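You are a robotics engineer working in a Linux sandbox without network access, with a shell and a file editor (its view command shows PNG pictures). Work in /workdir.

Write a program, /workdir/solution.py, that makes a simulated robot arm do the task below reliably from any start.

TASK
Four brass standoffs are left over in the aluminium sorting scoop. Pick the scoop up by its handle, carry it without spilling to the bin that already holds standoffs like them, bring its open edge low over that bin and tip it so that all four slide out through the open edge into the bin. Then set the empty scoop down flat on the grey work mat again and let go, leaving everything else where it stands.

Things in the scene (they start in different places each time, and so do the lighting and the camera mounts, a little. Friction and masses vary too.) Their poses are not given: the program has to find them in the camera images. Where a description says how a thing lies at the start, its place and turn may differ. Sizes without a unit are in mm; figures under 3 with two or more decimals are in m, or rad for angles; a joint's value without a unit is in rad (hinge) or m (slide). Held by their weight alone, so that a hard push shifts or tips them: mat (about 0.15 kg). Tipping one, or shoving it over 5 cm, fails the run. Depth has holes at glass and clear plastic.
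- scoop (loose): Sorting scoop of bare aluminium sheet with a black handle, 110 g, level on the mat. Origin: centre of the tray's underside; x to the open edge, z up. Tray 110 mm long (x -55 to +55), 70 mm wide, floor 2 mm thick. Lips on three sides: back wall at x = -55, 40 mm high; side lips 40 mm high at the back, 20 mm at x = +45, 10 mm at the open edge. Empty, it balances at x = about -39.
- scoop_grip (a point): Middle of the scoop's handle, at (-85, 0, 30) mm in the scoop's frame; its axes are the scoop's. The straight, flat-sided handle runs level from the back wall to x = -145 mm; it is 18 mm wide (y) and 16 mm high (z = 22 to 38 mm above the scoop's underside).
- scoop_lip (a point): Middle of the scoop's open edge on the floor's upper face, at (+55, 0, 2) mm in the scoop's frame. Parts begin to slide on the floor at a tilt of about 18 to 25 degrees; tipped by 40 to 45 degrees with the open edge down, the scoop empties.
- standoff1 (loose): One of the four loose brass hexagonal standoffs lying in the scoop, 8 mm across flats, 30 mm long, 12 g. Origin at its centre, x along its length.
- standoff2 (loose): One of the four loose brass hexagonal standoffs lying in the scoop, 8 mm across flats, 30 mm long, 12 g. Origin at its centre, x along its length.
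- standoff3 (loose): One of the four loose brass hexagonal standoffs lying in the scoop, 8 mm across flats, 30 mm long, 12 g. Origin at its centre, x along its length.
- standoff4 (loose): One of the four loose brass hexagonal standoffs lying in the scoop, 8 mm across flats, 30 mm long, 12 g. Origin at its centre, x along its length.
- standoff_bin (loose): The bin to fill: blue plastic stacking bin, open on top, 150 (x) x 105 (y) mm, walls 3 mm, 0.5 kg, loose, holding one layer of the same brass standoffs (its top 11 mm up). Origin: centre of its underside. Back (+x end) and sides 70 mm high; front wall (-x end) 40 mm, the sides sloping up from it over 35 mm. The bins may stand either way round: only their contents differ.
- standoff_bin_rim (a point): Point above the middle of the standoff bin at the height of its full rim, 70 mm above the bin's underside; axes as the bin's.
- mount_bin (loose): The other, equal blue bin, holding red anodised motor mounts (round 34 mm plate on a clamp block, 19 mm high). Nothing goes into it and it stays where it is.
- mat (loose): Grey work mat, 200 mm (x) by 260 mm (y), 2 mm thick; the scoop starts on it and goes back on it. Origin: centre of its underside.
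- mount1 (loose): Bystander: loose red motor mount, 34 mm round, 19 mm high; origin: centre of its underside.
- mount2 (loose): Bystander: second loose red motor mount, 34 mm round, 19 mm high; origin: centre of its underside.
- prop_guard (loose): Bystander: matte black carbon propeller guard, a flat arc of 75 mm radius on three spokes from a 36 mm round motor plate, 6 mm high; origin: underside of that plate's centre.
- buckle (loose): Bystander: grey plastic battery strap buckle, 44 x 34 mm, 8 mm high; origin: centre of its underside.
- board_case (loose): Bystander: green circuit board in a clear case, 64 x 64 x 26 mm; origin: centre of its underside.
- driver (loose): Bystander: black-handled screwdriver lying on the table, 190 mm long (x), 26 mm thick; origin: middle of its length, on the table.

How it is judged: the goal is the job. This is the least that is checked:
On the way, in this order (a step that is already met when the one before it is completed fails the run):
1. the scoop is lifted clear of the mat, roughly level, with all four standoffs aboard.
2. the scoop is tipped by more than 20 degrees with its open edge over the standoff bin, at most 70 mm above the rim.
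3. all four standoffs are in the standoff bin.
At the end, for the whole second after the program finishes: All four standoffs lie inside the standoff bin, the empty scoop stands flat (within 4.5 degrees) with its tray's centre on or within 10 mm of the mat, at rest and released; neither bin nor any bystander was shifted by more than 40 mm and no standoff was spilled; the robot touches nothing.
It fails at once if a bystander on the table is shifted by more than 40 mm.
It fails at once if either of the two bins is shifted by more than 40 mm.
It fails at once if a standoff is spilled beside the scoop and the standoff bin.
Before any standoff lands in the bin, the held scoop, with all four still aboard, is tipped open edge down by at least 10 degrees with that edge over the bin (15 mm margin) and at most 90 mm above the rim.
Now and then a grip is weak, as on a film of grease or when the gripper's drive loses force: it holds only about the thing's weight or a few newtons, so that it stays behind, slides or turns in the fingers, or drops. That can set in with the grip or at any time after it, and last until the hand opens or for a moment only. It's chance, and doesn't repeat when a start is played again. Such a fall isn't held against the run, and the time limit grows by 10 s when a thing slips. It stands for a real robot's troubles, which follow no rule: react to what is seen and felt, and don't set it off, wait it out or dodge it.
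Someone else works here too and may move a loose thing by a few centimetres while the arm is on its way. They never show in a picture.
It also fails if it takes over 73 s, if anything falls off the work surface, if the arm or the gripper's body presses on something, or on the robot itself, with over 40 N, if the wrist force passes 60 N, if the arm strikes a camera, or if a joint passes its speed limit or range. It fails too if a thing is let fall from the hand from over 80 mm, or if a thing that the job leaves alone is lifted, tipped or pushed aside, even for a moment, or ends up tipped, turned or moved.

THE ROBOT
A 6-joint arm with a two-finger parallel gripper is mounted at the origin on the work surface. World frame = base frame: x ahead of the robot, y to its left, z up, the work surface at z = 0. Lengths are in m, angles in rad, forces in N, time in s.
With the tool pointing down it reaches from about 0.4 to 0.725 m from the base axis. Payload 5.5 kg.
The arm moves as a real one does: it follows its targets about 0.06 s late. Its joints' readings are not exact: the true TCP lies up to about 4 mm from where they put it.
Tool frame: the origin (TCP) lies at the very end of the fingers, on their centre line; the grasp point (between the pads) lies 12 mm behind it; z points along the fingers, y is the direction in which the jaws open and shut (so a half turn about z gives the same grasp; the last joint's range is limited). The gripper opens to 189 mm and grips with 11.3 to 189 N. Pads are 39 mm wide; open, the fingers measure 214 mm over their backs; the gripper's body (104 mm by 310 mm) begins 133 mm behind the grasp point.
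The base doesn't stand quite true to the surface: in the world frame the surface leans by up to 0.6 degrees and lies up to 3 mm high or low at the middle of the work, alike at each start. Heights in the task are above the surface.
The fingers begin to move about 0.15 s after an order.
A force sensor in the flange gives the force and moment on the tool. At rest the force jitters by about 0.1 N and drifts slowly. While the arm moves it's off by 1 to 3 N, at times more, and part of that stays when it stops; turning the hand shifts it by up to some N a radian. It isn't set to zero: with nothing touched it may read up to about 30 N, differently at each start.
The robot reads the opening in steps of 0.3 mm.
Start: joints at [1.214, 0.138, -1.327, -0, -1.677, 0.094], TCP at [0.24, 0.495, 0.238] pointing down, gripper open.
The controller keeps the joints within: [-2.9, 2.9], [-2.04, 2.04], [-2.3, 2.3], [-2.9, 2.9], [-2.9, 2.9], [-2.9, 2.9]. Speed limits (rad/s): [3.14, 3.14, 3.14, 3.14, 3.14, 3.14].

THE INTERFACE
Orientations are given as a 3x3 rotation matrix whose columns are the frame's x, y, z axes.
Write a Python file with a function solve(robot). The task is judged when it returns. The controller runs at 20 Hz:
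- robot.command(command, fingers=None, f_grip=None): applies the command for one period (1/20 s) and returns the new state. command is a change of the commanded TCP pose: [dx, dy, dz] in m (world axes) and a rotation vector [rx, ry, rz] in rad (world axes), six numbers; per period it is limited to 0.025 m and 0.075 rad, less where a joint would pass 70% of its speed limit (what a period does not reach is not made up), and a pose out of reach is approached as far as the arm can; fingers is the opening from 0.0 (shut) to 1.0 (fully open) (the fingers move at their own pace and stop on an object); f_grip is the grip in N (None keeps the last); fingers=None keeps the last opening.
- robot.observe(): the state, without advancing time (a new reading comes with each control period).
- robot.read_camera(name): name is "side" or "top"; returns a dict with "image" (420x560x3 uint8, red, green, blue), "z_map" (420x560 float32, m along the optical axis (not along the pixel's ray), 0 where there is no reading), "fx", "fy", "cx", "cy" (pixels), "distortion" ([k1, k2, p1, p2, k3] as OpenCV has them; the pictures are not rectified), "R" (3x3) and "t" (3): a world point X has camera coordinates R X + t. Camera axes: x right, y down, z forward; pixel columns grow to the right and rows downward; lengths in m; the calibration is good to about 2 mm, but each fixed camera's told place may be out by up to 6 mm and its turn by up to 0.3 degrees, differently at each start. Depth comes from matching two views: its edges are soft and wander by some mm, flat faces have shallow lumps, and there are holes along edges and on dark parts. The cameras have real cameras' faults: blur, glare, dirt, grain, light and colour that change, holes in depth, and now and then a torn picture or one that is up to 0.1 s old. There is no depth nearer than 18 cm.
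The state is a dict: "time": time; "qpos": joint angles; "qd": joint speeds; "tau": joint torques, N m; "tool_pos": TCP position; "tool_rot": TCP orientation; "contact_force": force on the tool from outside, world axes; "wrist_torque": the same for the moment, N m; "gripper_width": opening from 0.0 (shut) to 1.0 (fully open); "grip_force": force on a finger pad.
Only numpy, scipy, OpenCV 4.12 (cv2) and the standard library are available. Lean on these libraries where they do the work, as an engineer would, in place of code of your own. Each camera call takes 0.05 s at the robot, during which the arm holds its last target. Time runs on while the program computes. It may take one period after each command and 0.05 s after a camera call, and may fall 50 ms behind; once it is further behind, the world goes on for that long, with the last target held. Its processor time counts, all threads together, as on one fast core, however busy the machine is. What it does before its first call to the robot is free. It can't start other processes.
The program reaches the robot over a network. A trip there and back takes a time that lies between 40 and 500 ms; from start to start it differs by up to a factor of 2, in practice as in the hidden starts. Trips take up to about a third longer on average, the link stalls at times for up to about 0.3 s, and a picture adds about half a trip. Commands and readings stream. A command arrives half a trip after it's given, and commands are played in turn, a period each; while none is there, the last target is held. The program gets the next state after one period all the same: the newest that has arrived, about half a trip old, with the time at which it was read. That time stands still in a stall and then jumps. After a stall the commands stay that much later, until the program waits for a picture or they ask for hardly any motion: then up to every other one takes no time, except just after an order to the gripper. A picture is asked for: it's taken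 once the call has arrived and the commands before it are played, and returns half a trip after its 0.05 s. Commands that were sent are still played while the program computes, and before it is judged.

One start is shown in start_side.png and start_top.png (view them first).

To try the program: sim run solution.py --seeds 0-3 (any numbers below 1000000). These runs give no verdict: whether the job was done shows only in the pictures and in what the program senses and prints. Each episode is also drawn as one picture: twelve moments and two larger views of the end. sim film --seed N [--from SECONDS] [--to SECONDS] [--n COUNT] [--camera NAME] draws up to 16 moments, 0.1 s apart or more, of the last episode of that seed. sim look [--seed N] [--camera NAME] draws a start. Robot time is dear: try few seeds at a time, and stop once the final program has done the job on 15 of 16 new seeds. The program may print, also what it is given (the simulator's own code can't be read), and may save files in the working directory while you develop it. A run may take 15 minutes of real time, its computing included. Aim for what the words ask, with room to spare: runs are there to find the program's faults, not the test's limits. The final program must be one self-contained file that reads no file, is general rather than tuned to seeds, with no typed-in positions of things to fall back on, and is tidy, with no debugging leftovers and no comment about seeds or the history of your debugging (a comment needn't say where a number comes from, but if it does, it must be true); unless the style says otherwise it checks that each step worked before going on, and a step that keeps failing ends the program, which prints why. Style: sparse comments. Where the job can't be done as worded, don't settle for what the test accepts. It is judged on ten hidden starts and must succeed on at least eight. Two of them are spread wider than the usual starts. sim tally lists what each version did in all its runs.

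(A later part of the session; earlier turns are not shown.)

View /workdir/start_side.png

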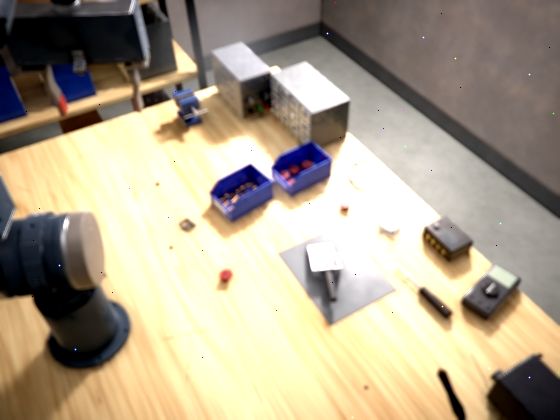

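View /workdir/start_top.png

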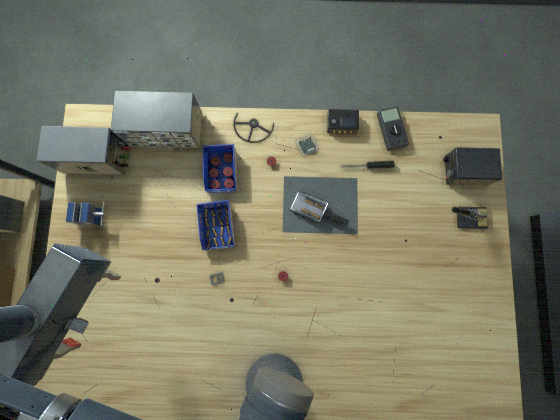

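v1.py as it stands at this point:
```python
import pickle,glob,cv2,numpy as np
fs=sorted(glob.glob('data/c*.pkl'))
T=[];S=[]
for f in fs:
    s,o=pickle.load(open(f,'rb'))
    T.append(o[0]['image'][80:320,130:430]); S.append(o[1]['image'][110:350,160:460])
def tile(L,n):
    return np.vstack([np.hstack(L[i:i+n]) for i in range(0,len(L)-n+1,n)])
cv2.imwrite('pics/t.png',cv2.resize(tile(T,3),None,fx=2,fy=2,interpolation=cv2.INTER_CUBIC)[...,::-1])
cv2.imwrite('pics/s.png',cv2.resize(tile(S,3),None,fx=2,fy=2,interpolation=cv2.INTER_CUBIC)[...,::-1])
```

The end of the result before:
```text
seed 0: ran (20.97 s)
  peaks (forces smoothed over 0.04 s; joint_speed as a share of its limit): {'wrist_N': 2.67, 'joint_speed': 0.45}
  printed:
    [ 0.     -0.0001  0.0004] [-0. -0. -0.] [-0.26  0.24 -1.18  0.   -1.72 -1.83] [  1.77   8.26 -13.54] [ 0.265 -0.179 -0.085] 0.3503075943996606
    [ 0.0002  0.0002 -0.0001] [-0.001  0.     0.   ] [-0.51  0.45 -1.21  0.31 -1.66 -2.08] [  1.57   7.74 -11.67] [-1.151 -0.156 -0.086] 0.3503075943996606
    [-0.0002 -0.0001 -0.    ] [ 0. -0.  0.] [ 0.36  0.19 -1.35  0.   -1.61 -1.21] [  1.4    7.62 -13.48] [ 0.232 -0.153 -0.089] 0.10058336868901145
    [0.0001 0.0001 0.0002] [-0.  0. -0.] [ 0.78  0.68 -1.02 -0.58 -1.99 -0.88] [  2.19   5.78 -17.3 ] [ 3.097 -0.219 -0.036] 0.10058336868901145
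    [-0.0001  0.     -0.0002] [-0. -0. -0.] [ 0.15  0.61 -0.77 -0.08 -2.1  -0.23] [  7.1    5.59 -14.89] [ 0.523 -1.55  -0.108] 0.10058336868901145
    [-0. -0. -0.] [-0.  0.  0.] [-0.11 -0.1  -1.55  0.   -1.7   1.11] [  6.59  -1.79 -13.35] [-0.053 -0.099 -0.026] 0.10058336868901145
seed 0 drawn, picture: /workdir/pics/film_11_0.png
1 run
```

```bash
cd /workdir; cat > k2.py <<'E'
import pickle,numpy as np,cv2
from scipy.spatial.transform import Rotation as Ro
from scipy.optimize import least_squares
np.set_printoptions(precision=4,suppress=True,linewidth=150)
L,pics=pickle.load(open('data/kin.pk','rb'))
Q=np.array([s['qpos'] for s in L]);P=np.array([s['tool_pos'] for s in L]);R=np.array([s['tool_rot'] for s in L])
import itertools
for sg in itertools.product([1,-1],repeat=5):
    ax=np.array([[0,0,1],[0,sg[0],0],[0,sg[1],0],[0,0,sg[2]],[0,sg[3],0],[0,0,sg[4]]])
    M=[np.tile(np.eye(3),(len(Q),1,1))]
    for j in range(6): M.append(M[-1]@Ro.from_rotvec(Q[:,j:j+1]*ax[j]).as_matrix())
    E=M[-1].transpose(0,2,1)@R
    if E.std(0).max()<.02:
        print(sg,E.mean(0),E.std(0).max())
        cols=[(0,2),(2,0),(2,2),(1,0),(1,1),(3,0),(3,2),(4,0),(4,1),(5,0),(6,2),(6,0),(6,1)]
        A=np.stack([M[i][:,:,k].ravel() for i,k in cols],1); w=np.linalg.lstsq(A,P.ravel(),rcond=None)[0]
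        print(list(zip(cols,w.round(4))),abs(A@w-P.ravel()).max())
F=np.array([np.r_[s['contact_force'],s['wrist_torque']] for s in L]); t=np.array([s['time'] for s in L])
for i in range(0,len(L),5): print(round(t[i],2),F[i])
print(F[68:76].std(0))
im=np.vstack([np.hstack([c['image'] for c in p[1]]) for p in pics[:4]]); cv2.imwrite('pics/k.png',im[...,::-1])
E
python3 k2.py
```

View /workdir/pics/k.png

View /workdir/pics/film_11_0.png

```text
(1, -1, 1, -1, 1) [[-1. -0.  0.]
 [ 0. -1. -0.]
 [-0. -0.  1.]] 2.38435988863526e-16
[((0, 2), np.float64(0.2933)), ((2, 0), np.float64(-0.0)), ((2, 2), np.float64(0.3725)), ((1, 0), np.float64(-0.0)), ((1, 1), np.float64(0.0124)), ((3, 0), np.float64(0.0)), ((3, 2), np.float64(0.4994)), ((4, 0), np.float64(-0.0)), ((4, 1), np.float64(-0.0638)), ((5, 0), np.float64(-0.0)), ((6, 2), np.float64(0.4765)), ((6, 0), np.float64(-0.0)), ((6, 1), np.float64(-0.0))] 7.771561172376096e-16
0.02 [  4.384    7.8817 -13.0735   0.1825  -0.2432  -0.0678]
0.27 [  3.3399   8.1864 -14.3772   0.2539  -0.1576  -0.0743]
0.52 [  3.288    9.3007 -14.1051   0.326   -0.144   -0.081 ]
0.78 [  1.8858   9.6691 -12.5705   0.3343  -0.1633  -0.0832]
1.02 [  5.4744  10.1384 -13.2867   0.3136  -0.189   -0.0981]
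1.27 [  2.4015   8.7731 -13.0261   0.2662  -0.1974  -0.0947]
1.52 [  3.374    9.8296 -13.4109   0.2242  -0.1593  -0.0982]
1.78 [  2.0842   9.6234 -13.7673   0.2121  -0.2183  -0.0788]
2.02 [  3.6264   8.2571 -13.9865   0.1847  -0.2701  -0.0875]
2.27 [  1.7007   7.6804 -12.2922   0.1302  -0.2023  -0.066 ]
2.52 [  1.0648   6.7197 -13.0253   0.1313  -0.2347  -0.0796]
2.77 [  2.6173   8.1032 -14.0017   0.1312  -0.224   -0.0657]
3.02 [  1.8637   7.7591 -13.2106   0.2277  -0.2125  -0.0796]
3.28 [  1.878    8.3717 -13.7393   0.254   -0.1793  -0.0777]
3.52 [  1.6502   8.2012 -13.5841   0.2601  -0.177   -0.0637]
3.77 [  1.768    8.256  -13.5383   0.2646  -0.1787  -0.0852]
4.33 [  1.6437   8.2749 -13.087    0.283   -0.195   -0.0763]
4.58 [  2.2744   8.0822 -10.8698   0.1428  -0.2181  -0.0754]
4.82 [  1.863    8.0747 -12.7149  -0.1893  -0.1646  -0.0812]
5.08 [  1.5586   6.7389 -13.0918  -0.6658  -0.1466  -0.0896]
5.32 [  1.413    7.5946 -13.4059  -1.0518  -0.1511  -0.0996]
5.58 [  0.5025   8.0883 -13.1722  -1.167   -0.052   -0.0424]
5.82 [  1.5302   7.6713 -11.3762  -1.1415  -0.1726  -0.08  ]
6.07 [  1.608    7.9778 -11.2621  -1.1325  -0.1504  -0.0839]
6.33 [  1.764    7.7319 -11.7624  -1.1412  -0.1693  -0.0958]
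6.88 [  0.8782   8.2226 -11.3848  -1.0973  -0.0675  -0.0593]
7.14 [  1.4224   6.3253 -10.7319  -1.314   -0.1349  -0.0955]
7.39 [  1.0201   5.8668 -10.6435  -1.236   -0.1401  -0.0927]
7.62 [  1.1531   7.2238 -13.6976  -0.7914  -0.1904  -0.0878]
7.89 [  2.3468   9.2262 -11.7567  -0.308   -0.1339  -0.0659]
8.14 [ -0.259    8.8751 -11.9486   0.1323  -0.0923  -0.0788]
8.39 [  1.246    9.6235 -11.8856   0.3892  -0.1389  -0.0828]
8.64 [  1.2214   8.2297 -13.1386   0.3836  -0.1653  -0.075 ]
8.88 [  1.4659   7.5322 -13.6992   0.2473  -0.177   -0.067 ]
9.13 [  1.3122   7.6796 -13.3186   0.2291  -0.1614  -0.0827]
9.38 [  1.5761   7.8518 -13.5068   0.2301  -0.1769  -0.0646]
9.98 [  1.5319   6.6308 -13.2509   0.1136  -0.1982  -0.073 ]
10.22 [  1.0157   7.333  -13.4768   0.239   -0.1839  -0.0695]
10.47 [  2.2709   7.9686 -14.0025   0.5636  -0.2011  -0.0702]
10.72 [  1.6037   6.7915 -12.9324   1.0963  -0.1721  -0.072 ]
10.97 [  2.0543   7.3791 -15.646    1.8196  -0.2024  -0.0539]
11.22 [  1.6092   7.149  -16.2713   2.5112  -0.1972  -0.0418]
11.48 [  1.8191   6.4896 -18.4354   2.9405  -0.2217  -0.0402]
11.72 [  1.9185   5.9786 -16.9315   3.0977  -0.2344  -0.0095]
11.96 [  2.1674   5.8637 -17.1829   3.1014  -0.222   -0.0037]
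12.22 [  1.7512   6.1644 -17.3778   3.0926  -0.2123  -0.0144]
12.48 [  1.8812   5.8967 -17.1069   3.1126  -0.2283  -0.0156]
13.03 [  2.0309   5.8666 -17.2919   3.0886  -0.2283   0.0048]
13.28 [  1.3105   6.1444 -17.2597   3.1117  -0.2387   0.001 ]
13.52 [  1.0637   8.4975 -17.4349   3.1364  -0.3995  -0.0656]
13.77 [  2.2681   7.5874 -15.6138   2.8221  -0.8417  -0.0807]
14.02 [  3.3329   6.73   -15.4739   2.1622  -1.3021  -0.0471]
14.28 [  6.5029   5.8509 -15.46     1.412   -1.6242  -0.0307]
14.53 [  6.7106   5.1528 -14.6483   0.758   -1.5941  -0.0525]
14.78 [  7.545    4.782  -14.039    0.5113  -1.592   -0.0666]
15.03 [  7.2688   5.6118 -14.9912   0.5381  -1.5732  -0.0938]
15.28 [  7.2586   5.4576 -14.9144   0.5302  -1.5647  -0.109 ]
15.52 [  6.9317   5.4857 -15.0987   0.5394  -1.5914  -0.1   ]
16.08 [  6.9954   5.5196 -14.8015   0.5263  -1.5705  -0.103 ]
16.32 [  7.1897   5.9943 -14.8422   0.5652  -1.5979  -0.1026]
16.58 [  8.052    6.2155 -15.1155   0.5518  -1.6394  -0.1149]
16.81 [  8.5807   5.6818 -14.6429   0.4124  -1.5337  -0.1154]
17.08 [  9.5311   3.2995 -13.924    0.1959  -1.3787  -0.0911]
17.31 [  7.2956   2.182  -14.7381  -0.0069  -1.0853  -0.0709]
17.58 [  7.8229   1.5045 -15.3481  -0.159   -0.7736  -0.0313]
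17.82 [  8.1211  -1.0876 -13.2495  -0.1889  -0.4032  -0.0199]
18.07 [  6.5679  -0.2358 -13.1662  -0.1129  -0.2033  -0.0235]
18.32 [  6.4445  -2.0828 -13.3171  -0.0827  -0.0775  -0.0313]
18.58 [  6.5997  -1.9414 -12.4239  -0.0663  -0.1222  -0.0116]
18.82 [  6.2476  -1.5211 -13.1094  -0.0544  -0.0924  -0.0182]
19.08 [  6.6381  -2.4385 -13.3297  -0.0696  -0.0896  -0.0144]
19.32 [  6.5943  -1.7931 -13.3548  -0.0531  -0.0994  -0.0258]
[0.1265 0.1002 0.1263 0.0063 0.01   0.0091]
```

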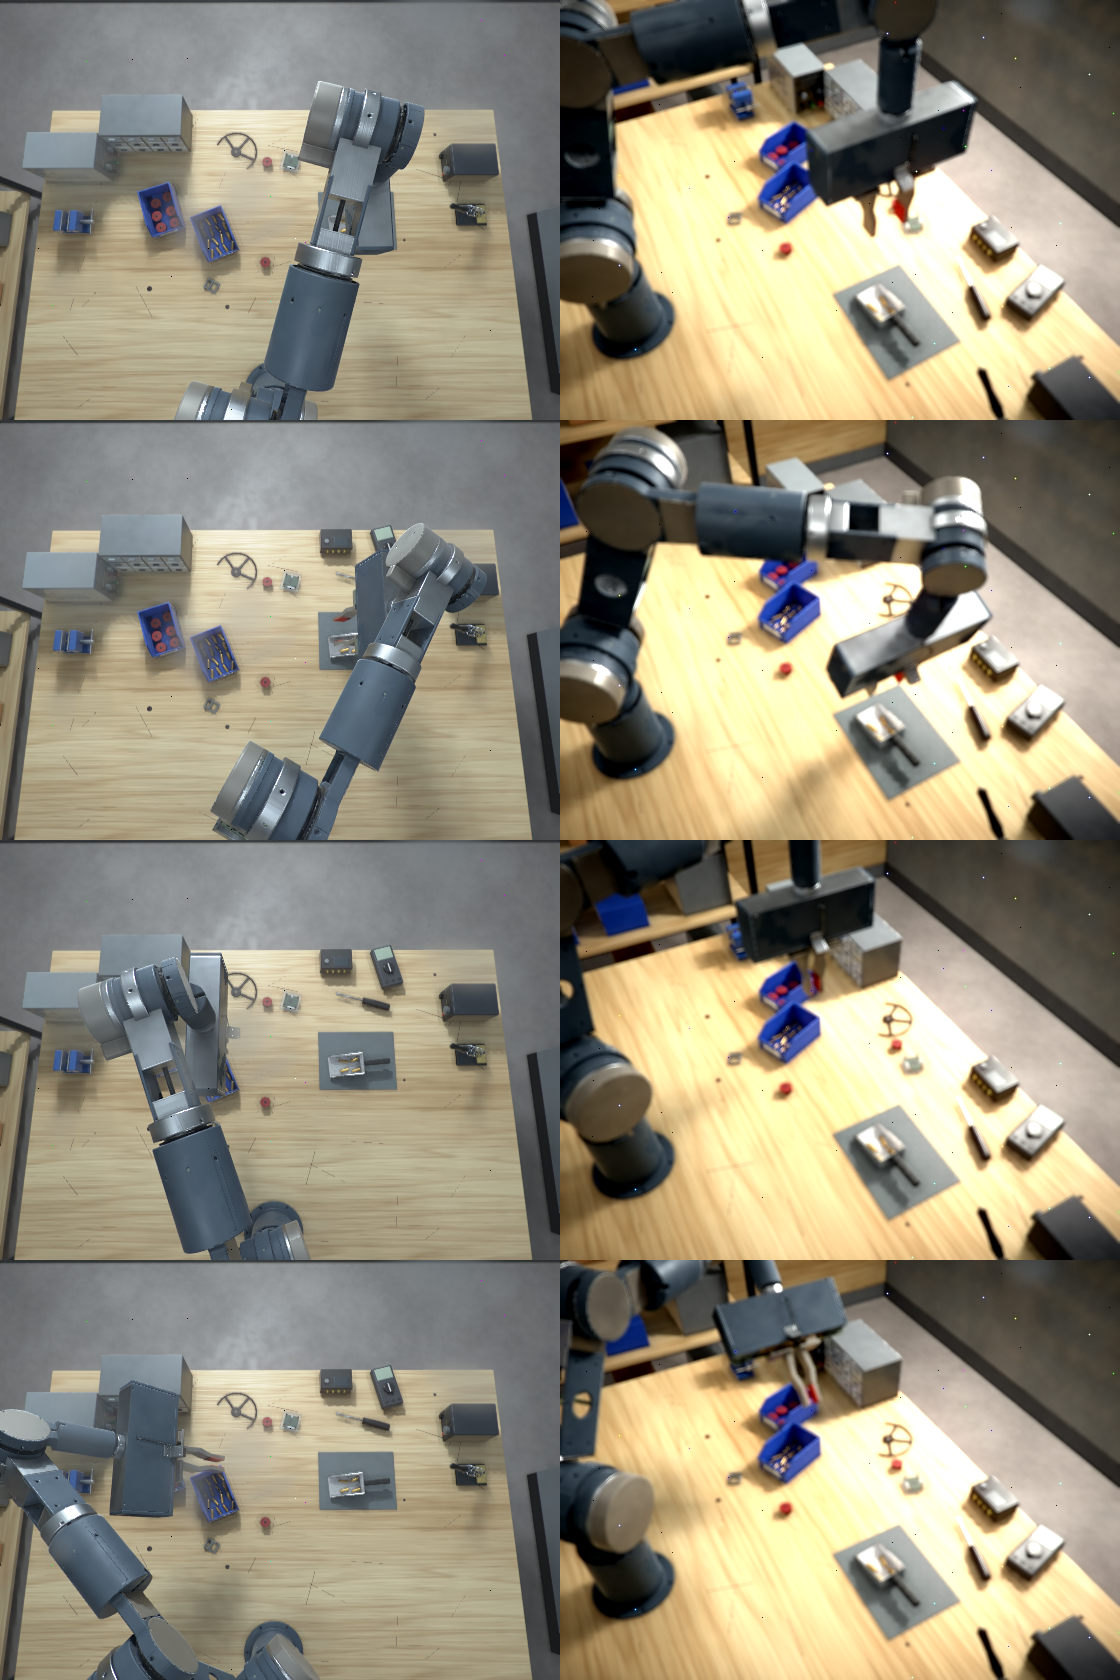

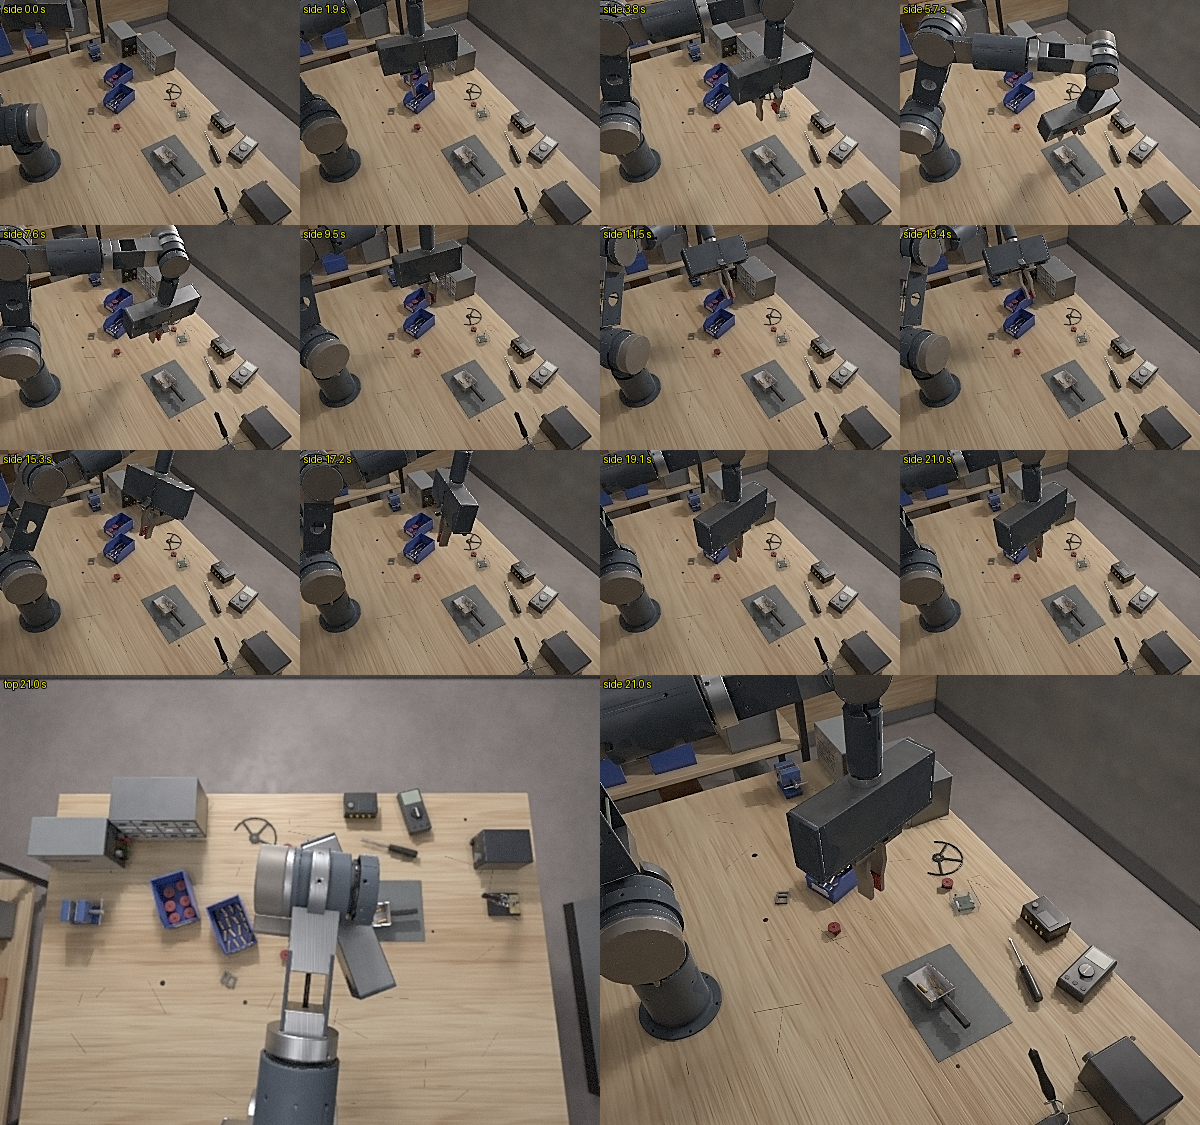

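```bash
cd /workdir; cat > p_head.py <<'E'
"""Pour the standoffs from the scoop into their bin and put the scoop back on the mat.

Poses are 4x4 matrices in the table frame: the world frame levelled to the work surface.
"""
import cv2
import numpy as np
from scipy.optimize import least_squares
from scipy.spatial.transform import Rotation

cv2.setNumThreads(1)
DEG = np.pi / 180
CELL = 0.004
WORK_LO, WORK_HI = np.array([0.22, -0.60]), np.array([0.92, 0.60])
GRID = tuple(np.round((WORK_HI - WORK_LO) / CELL).astype(int))
MAT_TOP = 0.002
RIM = 0.070
LIP = np.array([0.055, 0.0, 0.002])
GRIP = np.array([-0.090, 0.0, 0.030])


class Failure(Exception):
    pass


def pose(p=(0, 0, 0), yaw=0.0, pitch=0.0, roll=0.0):
    T = np.eye(4)
    T[:3, :3] = Rotation.from_euler("ZYX", [yaw, pitch, roll]).as_matrix()
    T[:3, 3] = p
    return T


def apply(T, points):
    return np.asarray(points) @ T[:3, :3].T + T[:3, 3]


def wrap(angle):
    return (angle + np.pi) % (2 * np.pi) - np.pi


def heading(T):
    return np.arctan2(T[1, 0], T[0, 0])


def dip(T):
    return -np.arcsin(np.clip(T[2, 0], -1, 1))


def corners(lo, hi):
    return np.array(np.meshgrid(*zip(lo, hi))).reshape(3, -1).T


def to_cell(xy):
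    return np.round((np.asarray(xy) - WORK_LO) / CELL).astype(int)


# ---------------------------------------------------------------- shapes

def sheet(x, y, z, step=1.3):
    """Points (m) filling a flat box given by three (low, high) ranges in mm."""
    axes = [np.linspace(a, b, int(np.ceil((b - a) / step)) + 1) for a, b in (x, y, z)]
    return np.array(np.meshgrid(*axes)).reshape(3, -1).T / 1000


def side_walls(x, y, profile):
    points = np.vstack([sheet(x, (s * y, s * y), (0, max(profile[1]))) for s in (-1, 1)])
    return points[points[:, 2] * 1000 <= np.interp(points[:, 0] * 1000, *profile) + 1e-6]


class Shape:
    def __init__(self, parts, band):
        self.points = np.vstack(parts).astype(np.float32)
        self.box = corners(self.points.min(0), self.points.max(0))
        self.band = band
        self.outline = self.points[self.points[:, 2] > band[0] + 0.004][::5]
        self.stencils = {}

    def stencil(self, degrees):
        """Plan view: positive on the raised parts, negative just around them."""
        if degrees not in self.stencils:
            half = int(np.abs(self.box[:, :2]).max() * 1.25 / CELL) + 4
            ij = np.round(apply(pose(yaw=degrees * DEG), self.outline)[:, :2] / CELL).astype(int) + half
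            on = np.zeros((2 * half + 1,) * 2, np.float32)
            on[ij[:, 0], ij[:, 1]] = 1
            self.stencils[degrees] = (cv2.GaussianBlur(on, (0, 0), 0.8)
                                      - cv2.GaussianBlur(on, (0, 0), 4.0) * 0.8)
        return self.stencils[degrees]


SCOOP = Shape([sheet((-55, 55), (-35, 35), (2, 2)),
               sheet((-54, -54), (-35, 35), (0, 40)),
               side_walls((-55, 55), 34.5, ((-55, 45, 55), (40, 20, 10))),
               sheet((-145, -55), (-8.5, 8.5), (38, 38)),
               sheet((-145, -55), (-8.5, -8.5), (22, 38)),
               sheet((-145, -55), (8.5, 8.5), (22, 38)),
               sheet((-145, -145), (-8.5, 8.5), (22, 38))], band=(0.012, 0.052))
BIN = Shape([sheet((-72, 72), (-50, 50), (10, 10), step=1.6),
             sheet((74.5, 74.5), (-52, 52), (0, 70)),
             sheet((-74.5, -74.5), (-52, 52), (0, 40)),
             side_walls((-75, 75), 52, ((-75, -40), (40, 70))),
             side_walls((-75, 75), 50, ((-75, -40), (40, 70)))[::1],
             sheet((72.5, 72.5), (-52, 52), (60, 70))], band=(0.028, 0.085))
FINGERS = corners((-0.024, -0.034, -0.150), (0.024, 0.034, 0.003))


# ---------------------------------------------------------------- seeing

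class Camera:
    def __init__(self, robot, name):
        self.robot, self.name = robot, name
        shot = robot.read_camera(name)
        self.K = np.array([[shot["fx"], 0, shot["cx"]], [0, shot["fy"], shot["cy"]], [0, 0, 1]])
        self.distortion = np.asarray(shot["distortion"], float)
        self.size = shot["z_map"].shape[::-1]
        self.maps = cv2.initUndistortRectifyMap(self.K, self.distortion, None, self.K, self.size, cv2.CV_32FC1)
        v, u = np.indices(shot["z_map"].shape, dtype=np.float32)
        self.rays = np.dstack([(u - self.K[0, 2]) / self.K[0, 0], (v - self.K[1, 2]) / self.K[1, 1],
                               np.ones_like(u)]).astype(np.float32)
        self.T = np.eye(4)
        self.T[:3, :3], self.T[:3, 3] = shot["R"].T, -shot["R"].T @ shot["t"]

    def pixels(self, points):
        c = apply(np.linalg.inv(self.T), points)
        return c[:, :2] / c[:, 2:] * self.K[[0, 1], [0, 1]] + self.K[:2, 2]

    def look(self, frames=2):
        shots = [self.robot.read_camera(self.name) for _ in range(frames)]
        depths = np.array([s["z_map"] for s in shots])
        count = (depths > 0).sum(0)
        depth = (depths.sum(0) / np.maximum(count, 1)).astype(np.float32)
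        depth[depths.max(0) - depth > 0.025] = 0
        image = np.mean([s["image"] for s in shots], 0, dtype=np.float32)
        if self.distortion.any():
            valid = cv2.remap((depth > 0).astype(np.float32), *self.maps, cv2.INTER_LINEAR)
            depth = cv2.remap(depth, *self.maps, cv2.INTER_LINEAR) / np.maximum(valid, 0.5) * (valid > 0.5)
            image = cv2.remap(image, *self.maps, cv2.INTER_LINEAR)
        return View(self, image, depth)


class View:
    def __init__(self, camera, image, depth):
        self.camera, self.image, self.depth = camera, image, depth
        self.valid = depth > 0
        self.update()

    def update(self):
        T = self.camera.T
        self.points = cv2.transform(self.camera.rays * self.depth[..., None], T[:3])
        self.height = self.points[..., 2]
        x, y = self.points[..., 0], self.points[..., 1]
        self.in_work = (self.valid & (x > WORK_LO[0]) & (x < WORK_HI[0] - CELL)
                        & (y > WORK_LO[1]) & (y < WORK_HI[1] - CELL))

    def hide(self, points):
        hull = cv2.convexHull(np.round(self.camera.pixels(points)).astype(np.int32))
        self.valid &= cv2.fillConvexPoly(np.zeros(self.depth.shape, np.uint8), hull, 1) == 0
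        self.in_work &= self.valid

    def plan(self, mask):
        """Cells of the plan view that hold one of the masked points."""
        ij = to_cell(self.points[mask & self.in_work][:, :2])
        out = np.zeros(GRID, bool)
        out[ij[:, 0], ij[:, 1]] = True
        return out

    def sample(self, points):
        """Colour and measured height (nan in holes) of the pixels that points fall in."""
        u, v = np.clip(np.round(self.camera.pixels(points)).astype(int), 0, np.array(self.camera.size) - 1).T
        return self.image[v, u], np.where(self.valid[v, u], self.height[v, u], np.nan)

    def surface(self):
        """Pose of the work surface, centred on the work area."""
        middle = (WORK_LO + WORK_HI) / 2
        p = self.points[self.in_work & (np.abs(self.height) < 0.03)][::7].astype(float)
        A = np.c_[p[:, :2] - middle, np.ones(len(p))]
        a, b, c = least_squares(lambda w: A @ w - p[:, 2], [0, 0, np.median(p[:, 2])], lambda w: A.copy(),
                                loss="cauchy", f_scale=0.004).x
        return np.array([a, b, c])


def surface_pose(plane):
    middle = np.r_[(WORK_LO + WORK_HI) / 2, 0]
    return pose(middle + [0, 0, plane[2]], pitch=-plane[0], roll=plane[1]) @ pose(-middle)


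class Patch:
    """The part of a view around a shape, to be compared with renderings of it."""

    def __init__(self, view, shape, T, margin=0.02):
        camera = view.camera
        box = apply(T, shape.box)
        uv = camera.pixels(corners(box.min(0) - margin, box.max(0) + margin) if margin > 0.02 else box)
        lo = np.clip(uv.min(0).astype(int) - 9, 0, np.array(camera.size) - 8)
        hi = np.clip(uv.max(0).astype(int) + 10, lo + 8, camera.size)
        roi = np.s_[lo[1]:hi[1], lo[0]:hi[0]]
        self.shape, self.size = shape, hi - lo
        self.from_table = np.linalg.inv(camera.T)
        self.K = camera.K.copy()
        self.K[:2, 2] += 0.5 - lo
        self.K[:2] *= 2
        self.floor = -camera.T[2, 3] / (camera.rays[roi] @ camera.T[2, :3])
        self.fine_floor = cv2.resize(self.floor, None, fx=2, fy=2).astype(np.float32)
        above = view.valid[roi] & (view.height[roi] > box[:, 2].max() + margin)
        self.use = view.valid[roi] & ~(cv2.dilate(above.astype(np.uint8), np.ones((5, 5))) > 0)
        self.seen = (self.floor - view.depth[roi])[self.use]

    def render(self, T):
        """How far the shape stands in front of the table, at the usable pixels."""
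        M = (self.K @ (self.from_table @ T)[:3]).astype(np.float32)
        u, v, z = M[:, :3] @ self.shape.points.T + M[:, 3:]
        w, h = 2 * self.size
        index = (v / z).astype(np.int32).clip(0, h - 1) * w + (u / z).astype(np.int32).clip(0, w - 1)
        depth = self.fine_floor.copy()
        np.minimum.at(depth.ravel(), index, z)
        relief = cv2.GaussianBlur(self.fine_floor - depth, (0, 0), BLUR)
        return cv2.resize(relief, tuple(self.size), interpolation=cv2.INTER_AREA)[self.use]


BLUR = 2.0
NOISE = 0.007


def misfit(error):
    return np.log1p((error / NOISE) ** 2)


class Fit:
    """Pose place(x) of a shape that best explains the depth, with x near x0 by about spread.

    x is in mm and degrees.
    """

    def __init__(self, views, shape, place, x0, spread, margin=0.02, steps=10):
        x0, spread = np.array(x0, float), np.array(spread, float)
        patches = [Patch(view, shape, place(x0), margin) for view in views]
        seen = np.concatenate([p.seen for p in patches])

        def render(x):
            T = place(x)
            return np.concatenate([p.render(T) for p in patches])

        def residual(dx):
            return np.r_[render(x0 + dx) - seen, 2 * NOISE * dx / spread]

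        def jacobian(dx):
            return np.array([residual(dx + e) - residual(dx - e) for e in np.eye(len(dx))]).T / 2

        result = least_squares(lambda d: residual(5 * d), np.zeros(len(x0)), lambda d: 5 * jacobian(5 * d),
                               loss="soft_l1", f_scale=NOISE * 0.7, max_nfev=steps, ftol=1e-3, xtol=1e-2, gtol=None)
        self.x = x0 + 5 * result.x
        self.T = place(self.x)
        model = render(self.x)
        raised = model > 0.012
        self.pixels = int(raised.sum())
        self.gain = float((misfit(seen) - misfit(seen - model)).sum())
        self.match = float(np.mean(np.abs(seen - model)[raised] < 0.006 + 0.25 * model[raised])) if self.pixels else 0.0


def lying(z):
    return lambda x: pose((x[0] / 1000, x[1] / 1000, z), x[2] * DEG)


def best_matches(evidence, stencil, turns, count, near=None, radius=None):
    """The best few (x, y, yaw) in mm and degrees at which a stencil matches the plan view."""
    half = len(stencil(turns[0])) // 2
    lo, hi = np.zeros(2, int), np.array(GRID)
    if near is not None:
        lo = np.clip(to_cell(near[:2] - radius), 0, hi - 1)
        hi = np.clip(to_cell(near[:2] + radius), lo + 1, hi)
    area = np.pad(evidence.astype(np.float32), half)[lo[0]:hi[0] + 2 * half, lo[1]:hi[1] + 2 * half]
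    scores = np.array([cv2.matchTemplate(area, stencil(t), cv2.TM_CCORR) for t in turns])
    best, turn = scores.max(0), scores.argmax(0)
    found = []
    for _ in range(count):
        i, j = np.unravel_index(best.argmax(), best.shape)
        found.append(np.r_[(WORK_LO + (lo + (i, j)) * CELL) * 1000, turns[turn[i, j]]])
        cv2.circle(best, (int(j), int(i)), 12, float(scores.min()), -1)
    return found


def relief_plan(views, shape):
    low, high = shape.band
    evidence = np.zeros(GRID, np.float32)
    for view in views:
        tall = cv2.dilate((view.valid & (view.height > high)).astype(np.uint8), np.ones((5, 5))) > 0
        evidence += view.plan((view.height > low) & ~tall)
    return evidence


def turns_near(T, span):
    middle = int(round(heading(T) / DEG / 10)) * 10
    return [t % 360 for t in range(middle - span, middle + span + 1, 10)]


def find_scoop(views, near=None, radius=0.08):
    turns = list(range(0, 360, 10)) if near is None else turns_near(near, 50)
    guesses = best_matches(relief_plan(views, SCOOP), SCOOP.stencil, turns, 5 if near is None else 2,
                           None if near is None else near[:3, 3], radius)
    fits = [Fit(views, SCOOP, lying(MAT_TOP), g, (30, 30, 30)) for g in guesses]
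    return max(fits, key=lambda f: f.gain * f.match ** 2)


def is_blue(rgb):
    r, g, b = np.moveaxis(rgb, -1, 0)
    return (b > 1.2 * r + 5) & (b > 1.2 * g + 5)


def find_bins(views):
    top = views[0]
    blue = cv2.dilate(top.plan(is_blue(top.image)).astype(np.uint8), np.ones((7, 7)))
    evidence = relief_plan(views, BIN) * blue
    bins = []
    for _ in range(2):
        guess = best_matches(evidence, BIN.stencil, list(range(0, 180, 10)), 1)[0]
        fits = [Fit(views, BIN, lying(0), guess + (0, 0, turn), (30, 30, 30)) for turn in (0, 180)]
        bins.append(max(fits, key=lambda f: f.gain))
        footprint = to_cell(apply(bins[-1].T, corners((-0.082, -0.06, 0), (0.082, 0.06, 0)))[:, :2])
        cv2.fillConvexPoly(evidence, cv2.convexHull(footprint[:, ::-1].astype(np.int32)), 0)
    return bins


def brassiness(view, T):
    """Positive for a bin of brass, negative for a bin of red parts."""
    r, g, b = view.sample(apply(T, sheet((-62, 62), (-40, 40), (14, 14), step=3)))[0].T
    warm = r > b
    return float(np.sum(((g - b) - (r - g))[warm]) / np.sum(r + g + b))


def brass_in_tray(view, T):
    """Share of the tray's floor that looks like brass."""
    r, g, b = view.sample(apply(T, sheet((-48, 48), (-28, 28), (7, 7), step=2)))[0].T
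    yellow = (r - b) / (r + g + b + 30)
    return float(np.mean(yellow > np.percentile(yellow, 30) + 0.08))


def mat_stencil(degrees):
    xy = (np.indices((101, 101)).reshape(2, -1).T - 50) * CELL
    outside = (np.abs(xy @ pose(yaw=degrees * DEG)[:2, :2]) - (0.10, 0.13)).max(1).reshape(101, 101)
    return ((outside < 0) * 1.0 - ((outside >= 0) & (outside < 0.03))).astype(np.float32)


def find_mat(view, scoop):
    """The mat is the patch of table that has the colour seen right around the scoop."""
    xy = np.indices(GRID).reshape(2, -1).T * CELL + WORK_LO
    rgb, height = view.sample(np.c_[xy, np.zeros(len(xy))])
    log = np.log(rgb + 10)
    colour = np.c_[log[:, 0] - log[:, 2], log[:, 1] - log[:, 2], 0.2 * log.mean(1)]
    flat = np.abs(height) < 0.012
    local = np.abs(apply(np.linalg.inv(scoop), np.c_[xy, np.zeros(len(xy))])[:, :2] - (-0.03, 0))
    beside = flat & (local[:, 0] < 0.06) & (local[:, 1] > 0.042) & (local[:, 1] < 0.06)
    mat, table = np.median(colour[beside], 0), np.median(colour[flat], 0)
    vote = (colour - (mat + table) / 2) @ (mat - table) * 2 / np.sum((mat - table) ** 2)
    evidence = (np.clip(vote, -1, 1) * flat).reshape(GRID)
    return lying(MAT_TOP)(best_matches(evidence, mat_stencil, list(range(0, 180, 6)), 1, scoop[:3, 3], 0.15)[0])
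E
cat > t1.py <<'E'
import pickle,glob,time,sys
from p_head import *
import p_head
np.set_printoptions(precision=1,suppress=True,linewidth=150)
class Fake:
    def __init__(s,o): s.o=o; s.i={'top':0,'side':0}
    def read_camera(s,n):
        l=[c for c in s.o if c['name']==n]; s.i[n]+=1; return l[s.i[n]%len(l)]
rows=[]
for f in sorted(glob.glob('data/c*.pkl')):
    s,o=pickle.load(open(f,'rb')); r=Fake(o); t0=time.time()
    cams=[Camera(r,n) for n in('top','side')]; V=[c.look(3) for c in cams]
    for v in V:
        pl=v.surface(); v.camera.T=np.linalg.inv(surface_pose(pl))@v.camera.T; v.update(); print(pl*1000,end=' ')
    t1=time.time(); sc=find_scoop(V); t2=time.time(); B=find_bins(V); t3=time.time(); M=find_mat(V[0],sc.T)
    print(f,np.array([t1-t0,t2-t1,t3-t2,time.time()-t3])*1000, 'mat',M[:2,3]*1000,'brass',brass_in_tray(V[0],sc.T))
    row=[]
    for F,sh,z in((sc,SCOOP,.002),(B[0],BIN,0),(B[1],BIN,0)):
        e=[Fit([v],sh,lying(z),F.x,(30,30,30)) for v in V]
        print('  ',F.x,F.pixels,round(F.gain),round(F.match,2),'diff',e[0].x-e[1].x,[round(k.match,2) for k in e],round(brassiness(V[0],F.T),3))
        if F is B[1]: continue
        for v,k in zip(V,e):
            p=Patch(v,sh,k.T)
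            for d in(p.seen,p.render(k.T)):
                a=np.zeros(p.use.shape);a[p.use]=d
                row.append(cv2.resize(cv2.applyColorMap(np.clip((a+.01)/.11*255,0,255).astype(np.uint8),cv2.COLORMAP_TURBO),(200,200),interpolation=0))
    im=V[0].image.astype(np.uint8)[...,::-1].copy()
    cv2.polylines(im,[cv2.convexHull(cams[0].pixels(apply(M,corners((-.1,-.13,0),(.1,.13,0)))).astype(np.int32))],True,(0,0,255))
    row.append(im[110:310,230:430]); rows.append(np.hstack(row))
cv2.imwrite('pics/f.png',np.vstack(rows))
E
python3 t1.py
```

View /workdir/pics/f.png

```text
[-2.6  1.7  1.6] [-4.4 -4.6  1. ] data/c0_877.pkl [192.4 716.3 776.4 132.8] mat [ 588. -216.] brass 0.2019704433497537
   [ 608.4 -194.1  104.6] 1223 3267 0.89 diff [-4.1 14.6 -0.1] [0.92, 0.98] 0.003
   [560.7 324.9  23.3] 2924 6109 0.76 diff [-7.1 15.4 -1.8] [0.9, 0.89] 0.003
   [561.2 123.8 351.8] 3110 7454 0.7 diff [-2.5 12.9  1.8] [0.9, 0.83] -0.085
[-1.2 -1.8  3.1] [-5.  -0.7 -2.6] data/c1_876.pkl [161.  579.3 442.2 109.8] mat [ 548. -284.] brass 0.19422941590429274
   [ 522.5 -239.2   94.8] 1242 3201 0.85 diff [ 6.  -1.7  1.1] [0.96, 0.97] 0.007
   [575.3 373.7  19.5] 2921 8492 0.77 diff [ 4.5 -2.4 -3.9] [0.87, 0.78] -0.099
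   [494.3 193.7  22.2] 3104 7602 0.86 diff [ 5.7 -1.4  1.5] [0.92, 0.89] 0.01
[-2.2 -3.6  1.4] [-4.   0.3  0.2] data/c2_1830.pkl [111.6 493.5 332.3 118.2] mat [ 524. -260.] brass 0.19704433497536947
   [ 510.6 -219.   102.8] 1159 3373 0.94 diff [-3.9  0.8  0.7] [0.97, 0.96] 0.004
   [416.   56.1  10.2] 2797 8463 0.91 diff [-1.  -1.5 -0. ] [0.86, 0.92] 0.015
   [601.6 228.5 347.3] 2851 8387 0.86 diff [ 4.3 -2.  -1.7] [0.89, 0.87] -0.167
[ 1.7 -2.7  7.7] [ 3.5 -1.5  1.8] data/c3_1825.pkl [ 75.9 522.7 494.5 128.9] mat [ 480. -236.] brass 0.21674876847290642
   [ 465.7 -191.2   75.8] 1025 2959 0.96 diff [-1.3 -4.   0.9] [0.97, 0.99] 0.01
   [577.8 364.6  17.1] 2936 7122 0.8 diff [-0.9 -9.4 -0.4] [0.96, 0.9] 0.018
   [590.6  89.9 352.1] 3107 8775 0.79 diff [-1.3 -7.6  0.7] [0.9, 0.85] -0.156
[-2.1 -7.5 -1.3] [ 0.1 -8.9 -2.1] data/c4_1827.pkl [111.5 570.2 461.5 139.1] mat [ 552. -324.] brass 0.19071076706544687
   [ 558.8 -288.    88.3] 1258 3654 0.96 diff [-1.1 -0.9  0.5] [0.99, 0.95] 0.006
   [609.5 276.   14.6] 2925 8348 0.94 diff [0.4 0.4 0.3] [0.9, 0.95] 0.011
   [548.3  84.1  -2.3] 3096 9338 0.86 diff [ 0.2 -2.5 -0.2] [0.87, 0.88] -0.16
[-1.2 -2.2 -4.3] [ 0.3 -0.3  6.8] data/c5_1828.pkl [105.7 478.5 391.8 121.5] mat [ 588. -156.] brass 0.18859957776213934
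   [ 577.9 -123.2   85.2] 1115 2752 0.89 diff [-0.2 -2.7  1.4] [0.92, 0.92] 0.005
   [533.8 194.8  19.3] 3003 8066 0.9 diff [ 0.9 -0.4 -0.8] [0.89, 0.91] 0.024
   [540.6 379.5   5.3] 2926 9298 0.85 diff [5.9 1.  0.3] [0.9, 0.87] -0.096
[ 1.7 -3.9  0.7] [-1.1 -3.5  4.1] data/c6_3477.pkl [ 70.5 440.2 469.4 123.3] mat [ 508. -244.] brass 0.17733990147783252
   [ 495.9 -205.1   67.7] 1030 2949 0.89 diff [ 3.1 -4.   0.6] [0.98, 0.93] 0.008
   [538.4  70.  354.5] 3171 9329 0.79 diff [ 2.5 -6.3 -0.6] [0.88, 0.85] -0.154
   [491.  385.9   3.1] 2932 8752 0.91 diff [ 2.6 -3.1  2.2] [0.94, 0.93] 0.014
[-0.6 -8.   2.5] [ 2.6 -4.  -0.6] data/c7_3474.pkl [ 98.  473.3 473.9 119.9] mat [ 544. -196.] brass 0.1653764954257565
   [ 543.6 -141.5   98.3] 1147 2781 0.85 diff [-4.5 -8.3 -1.9] [0.98, 0.99] 0.004
   [521.6 246.9   5.3] 2965 6772 0.75 diff [-9.6 -8.5  2.1] [0.89, 0.87] 0.012
   [555.5  94.7   3.5] 3150 7901 0.75 diff [-8.4 -9.9 -0.3] [0.87, 0.85] -0.121
[-0.5 -3.6  3.1] [-3.6  2.4  3.9] data/c8_3483.pkl [ 68.8 476.3 494.9 131.5] mat [ 512. -180.] brass 0.12737508796622096
   [ 511.1 -132.7  106.5] 1162 2513 0.76 diff [11.2 -4.9  1.3] [0.98, 0.94] 0.006
   [550.5 276.1   9.7] 3028 7582 0.79 diff [15.6 -1.8  1.6] [0.91, 0.91] -0.114
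   [691.2 125.7  15.7] 2967 5757 0.74 diff [15.4 -4.4  0. ] [0.95, 0.9] 0.018
[-1.7 -3.5  5.5] [-3.8 -5.9 -0.3] data/c9_3480.pkl [ 83.5 554.7 441.6 129.9] mat [ 488. -276.] brass 0.18859957776213934
   [ 500.9 -236.5   86.2] 1120 2872 0.92 diff [ 3.   3.4 -0.9] [0.93, 0.95] 0.006
   [549.3 279.9   5. ] 2944 9214 0.89 diff [1.9 2.6 1.2] [0.93, 0.89] -0.168
   [484.6   2.9   6.4] 2730 8536 0.9 diff [ 2.   4.5 -1.4] [0.92, 0.95] 0.015
```

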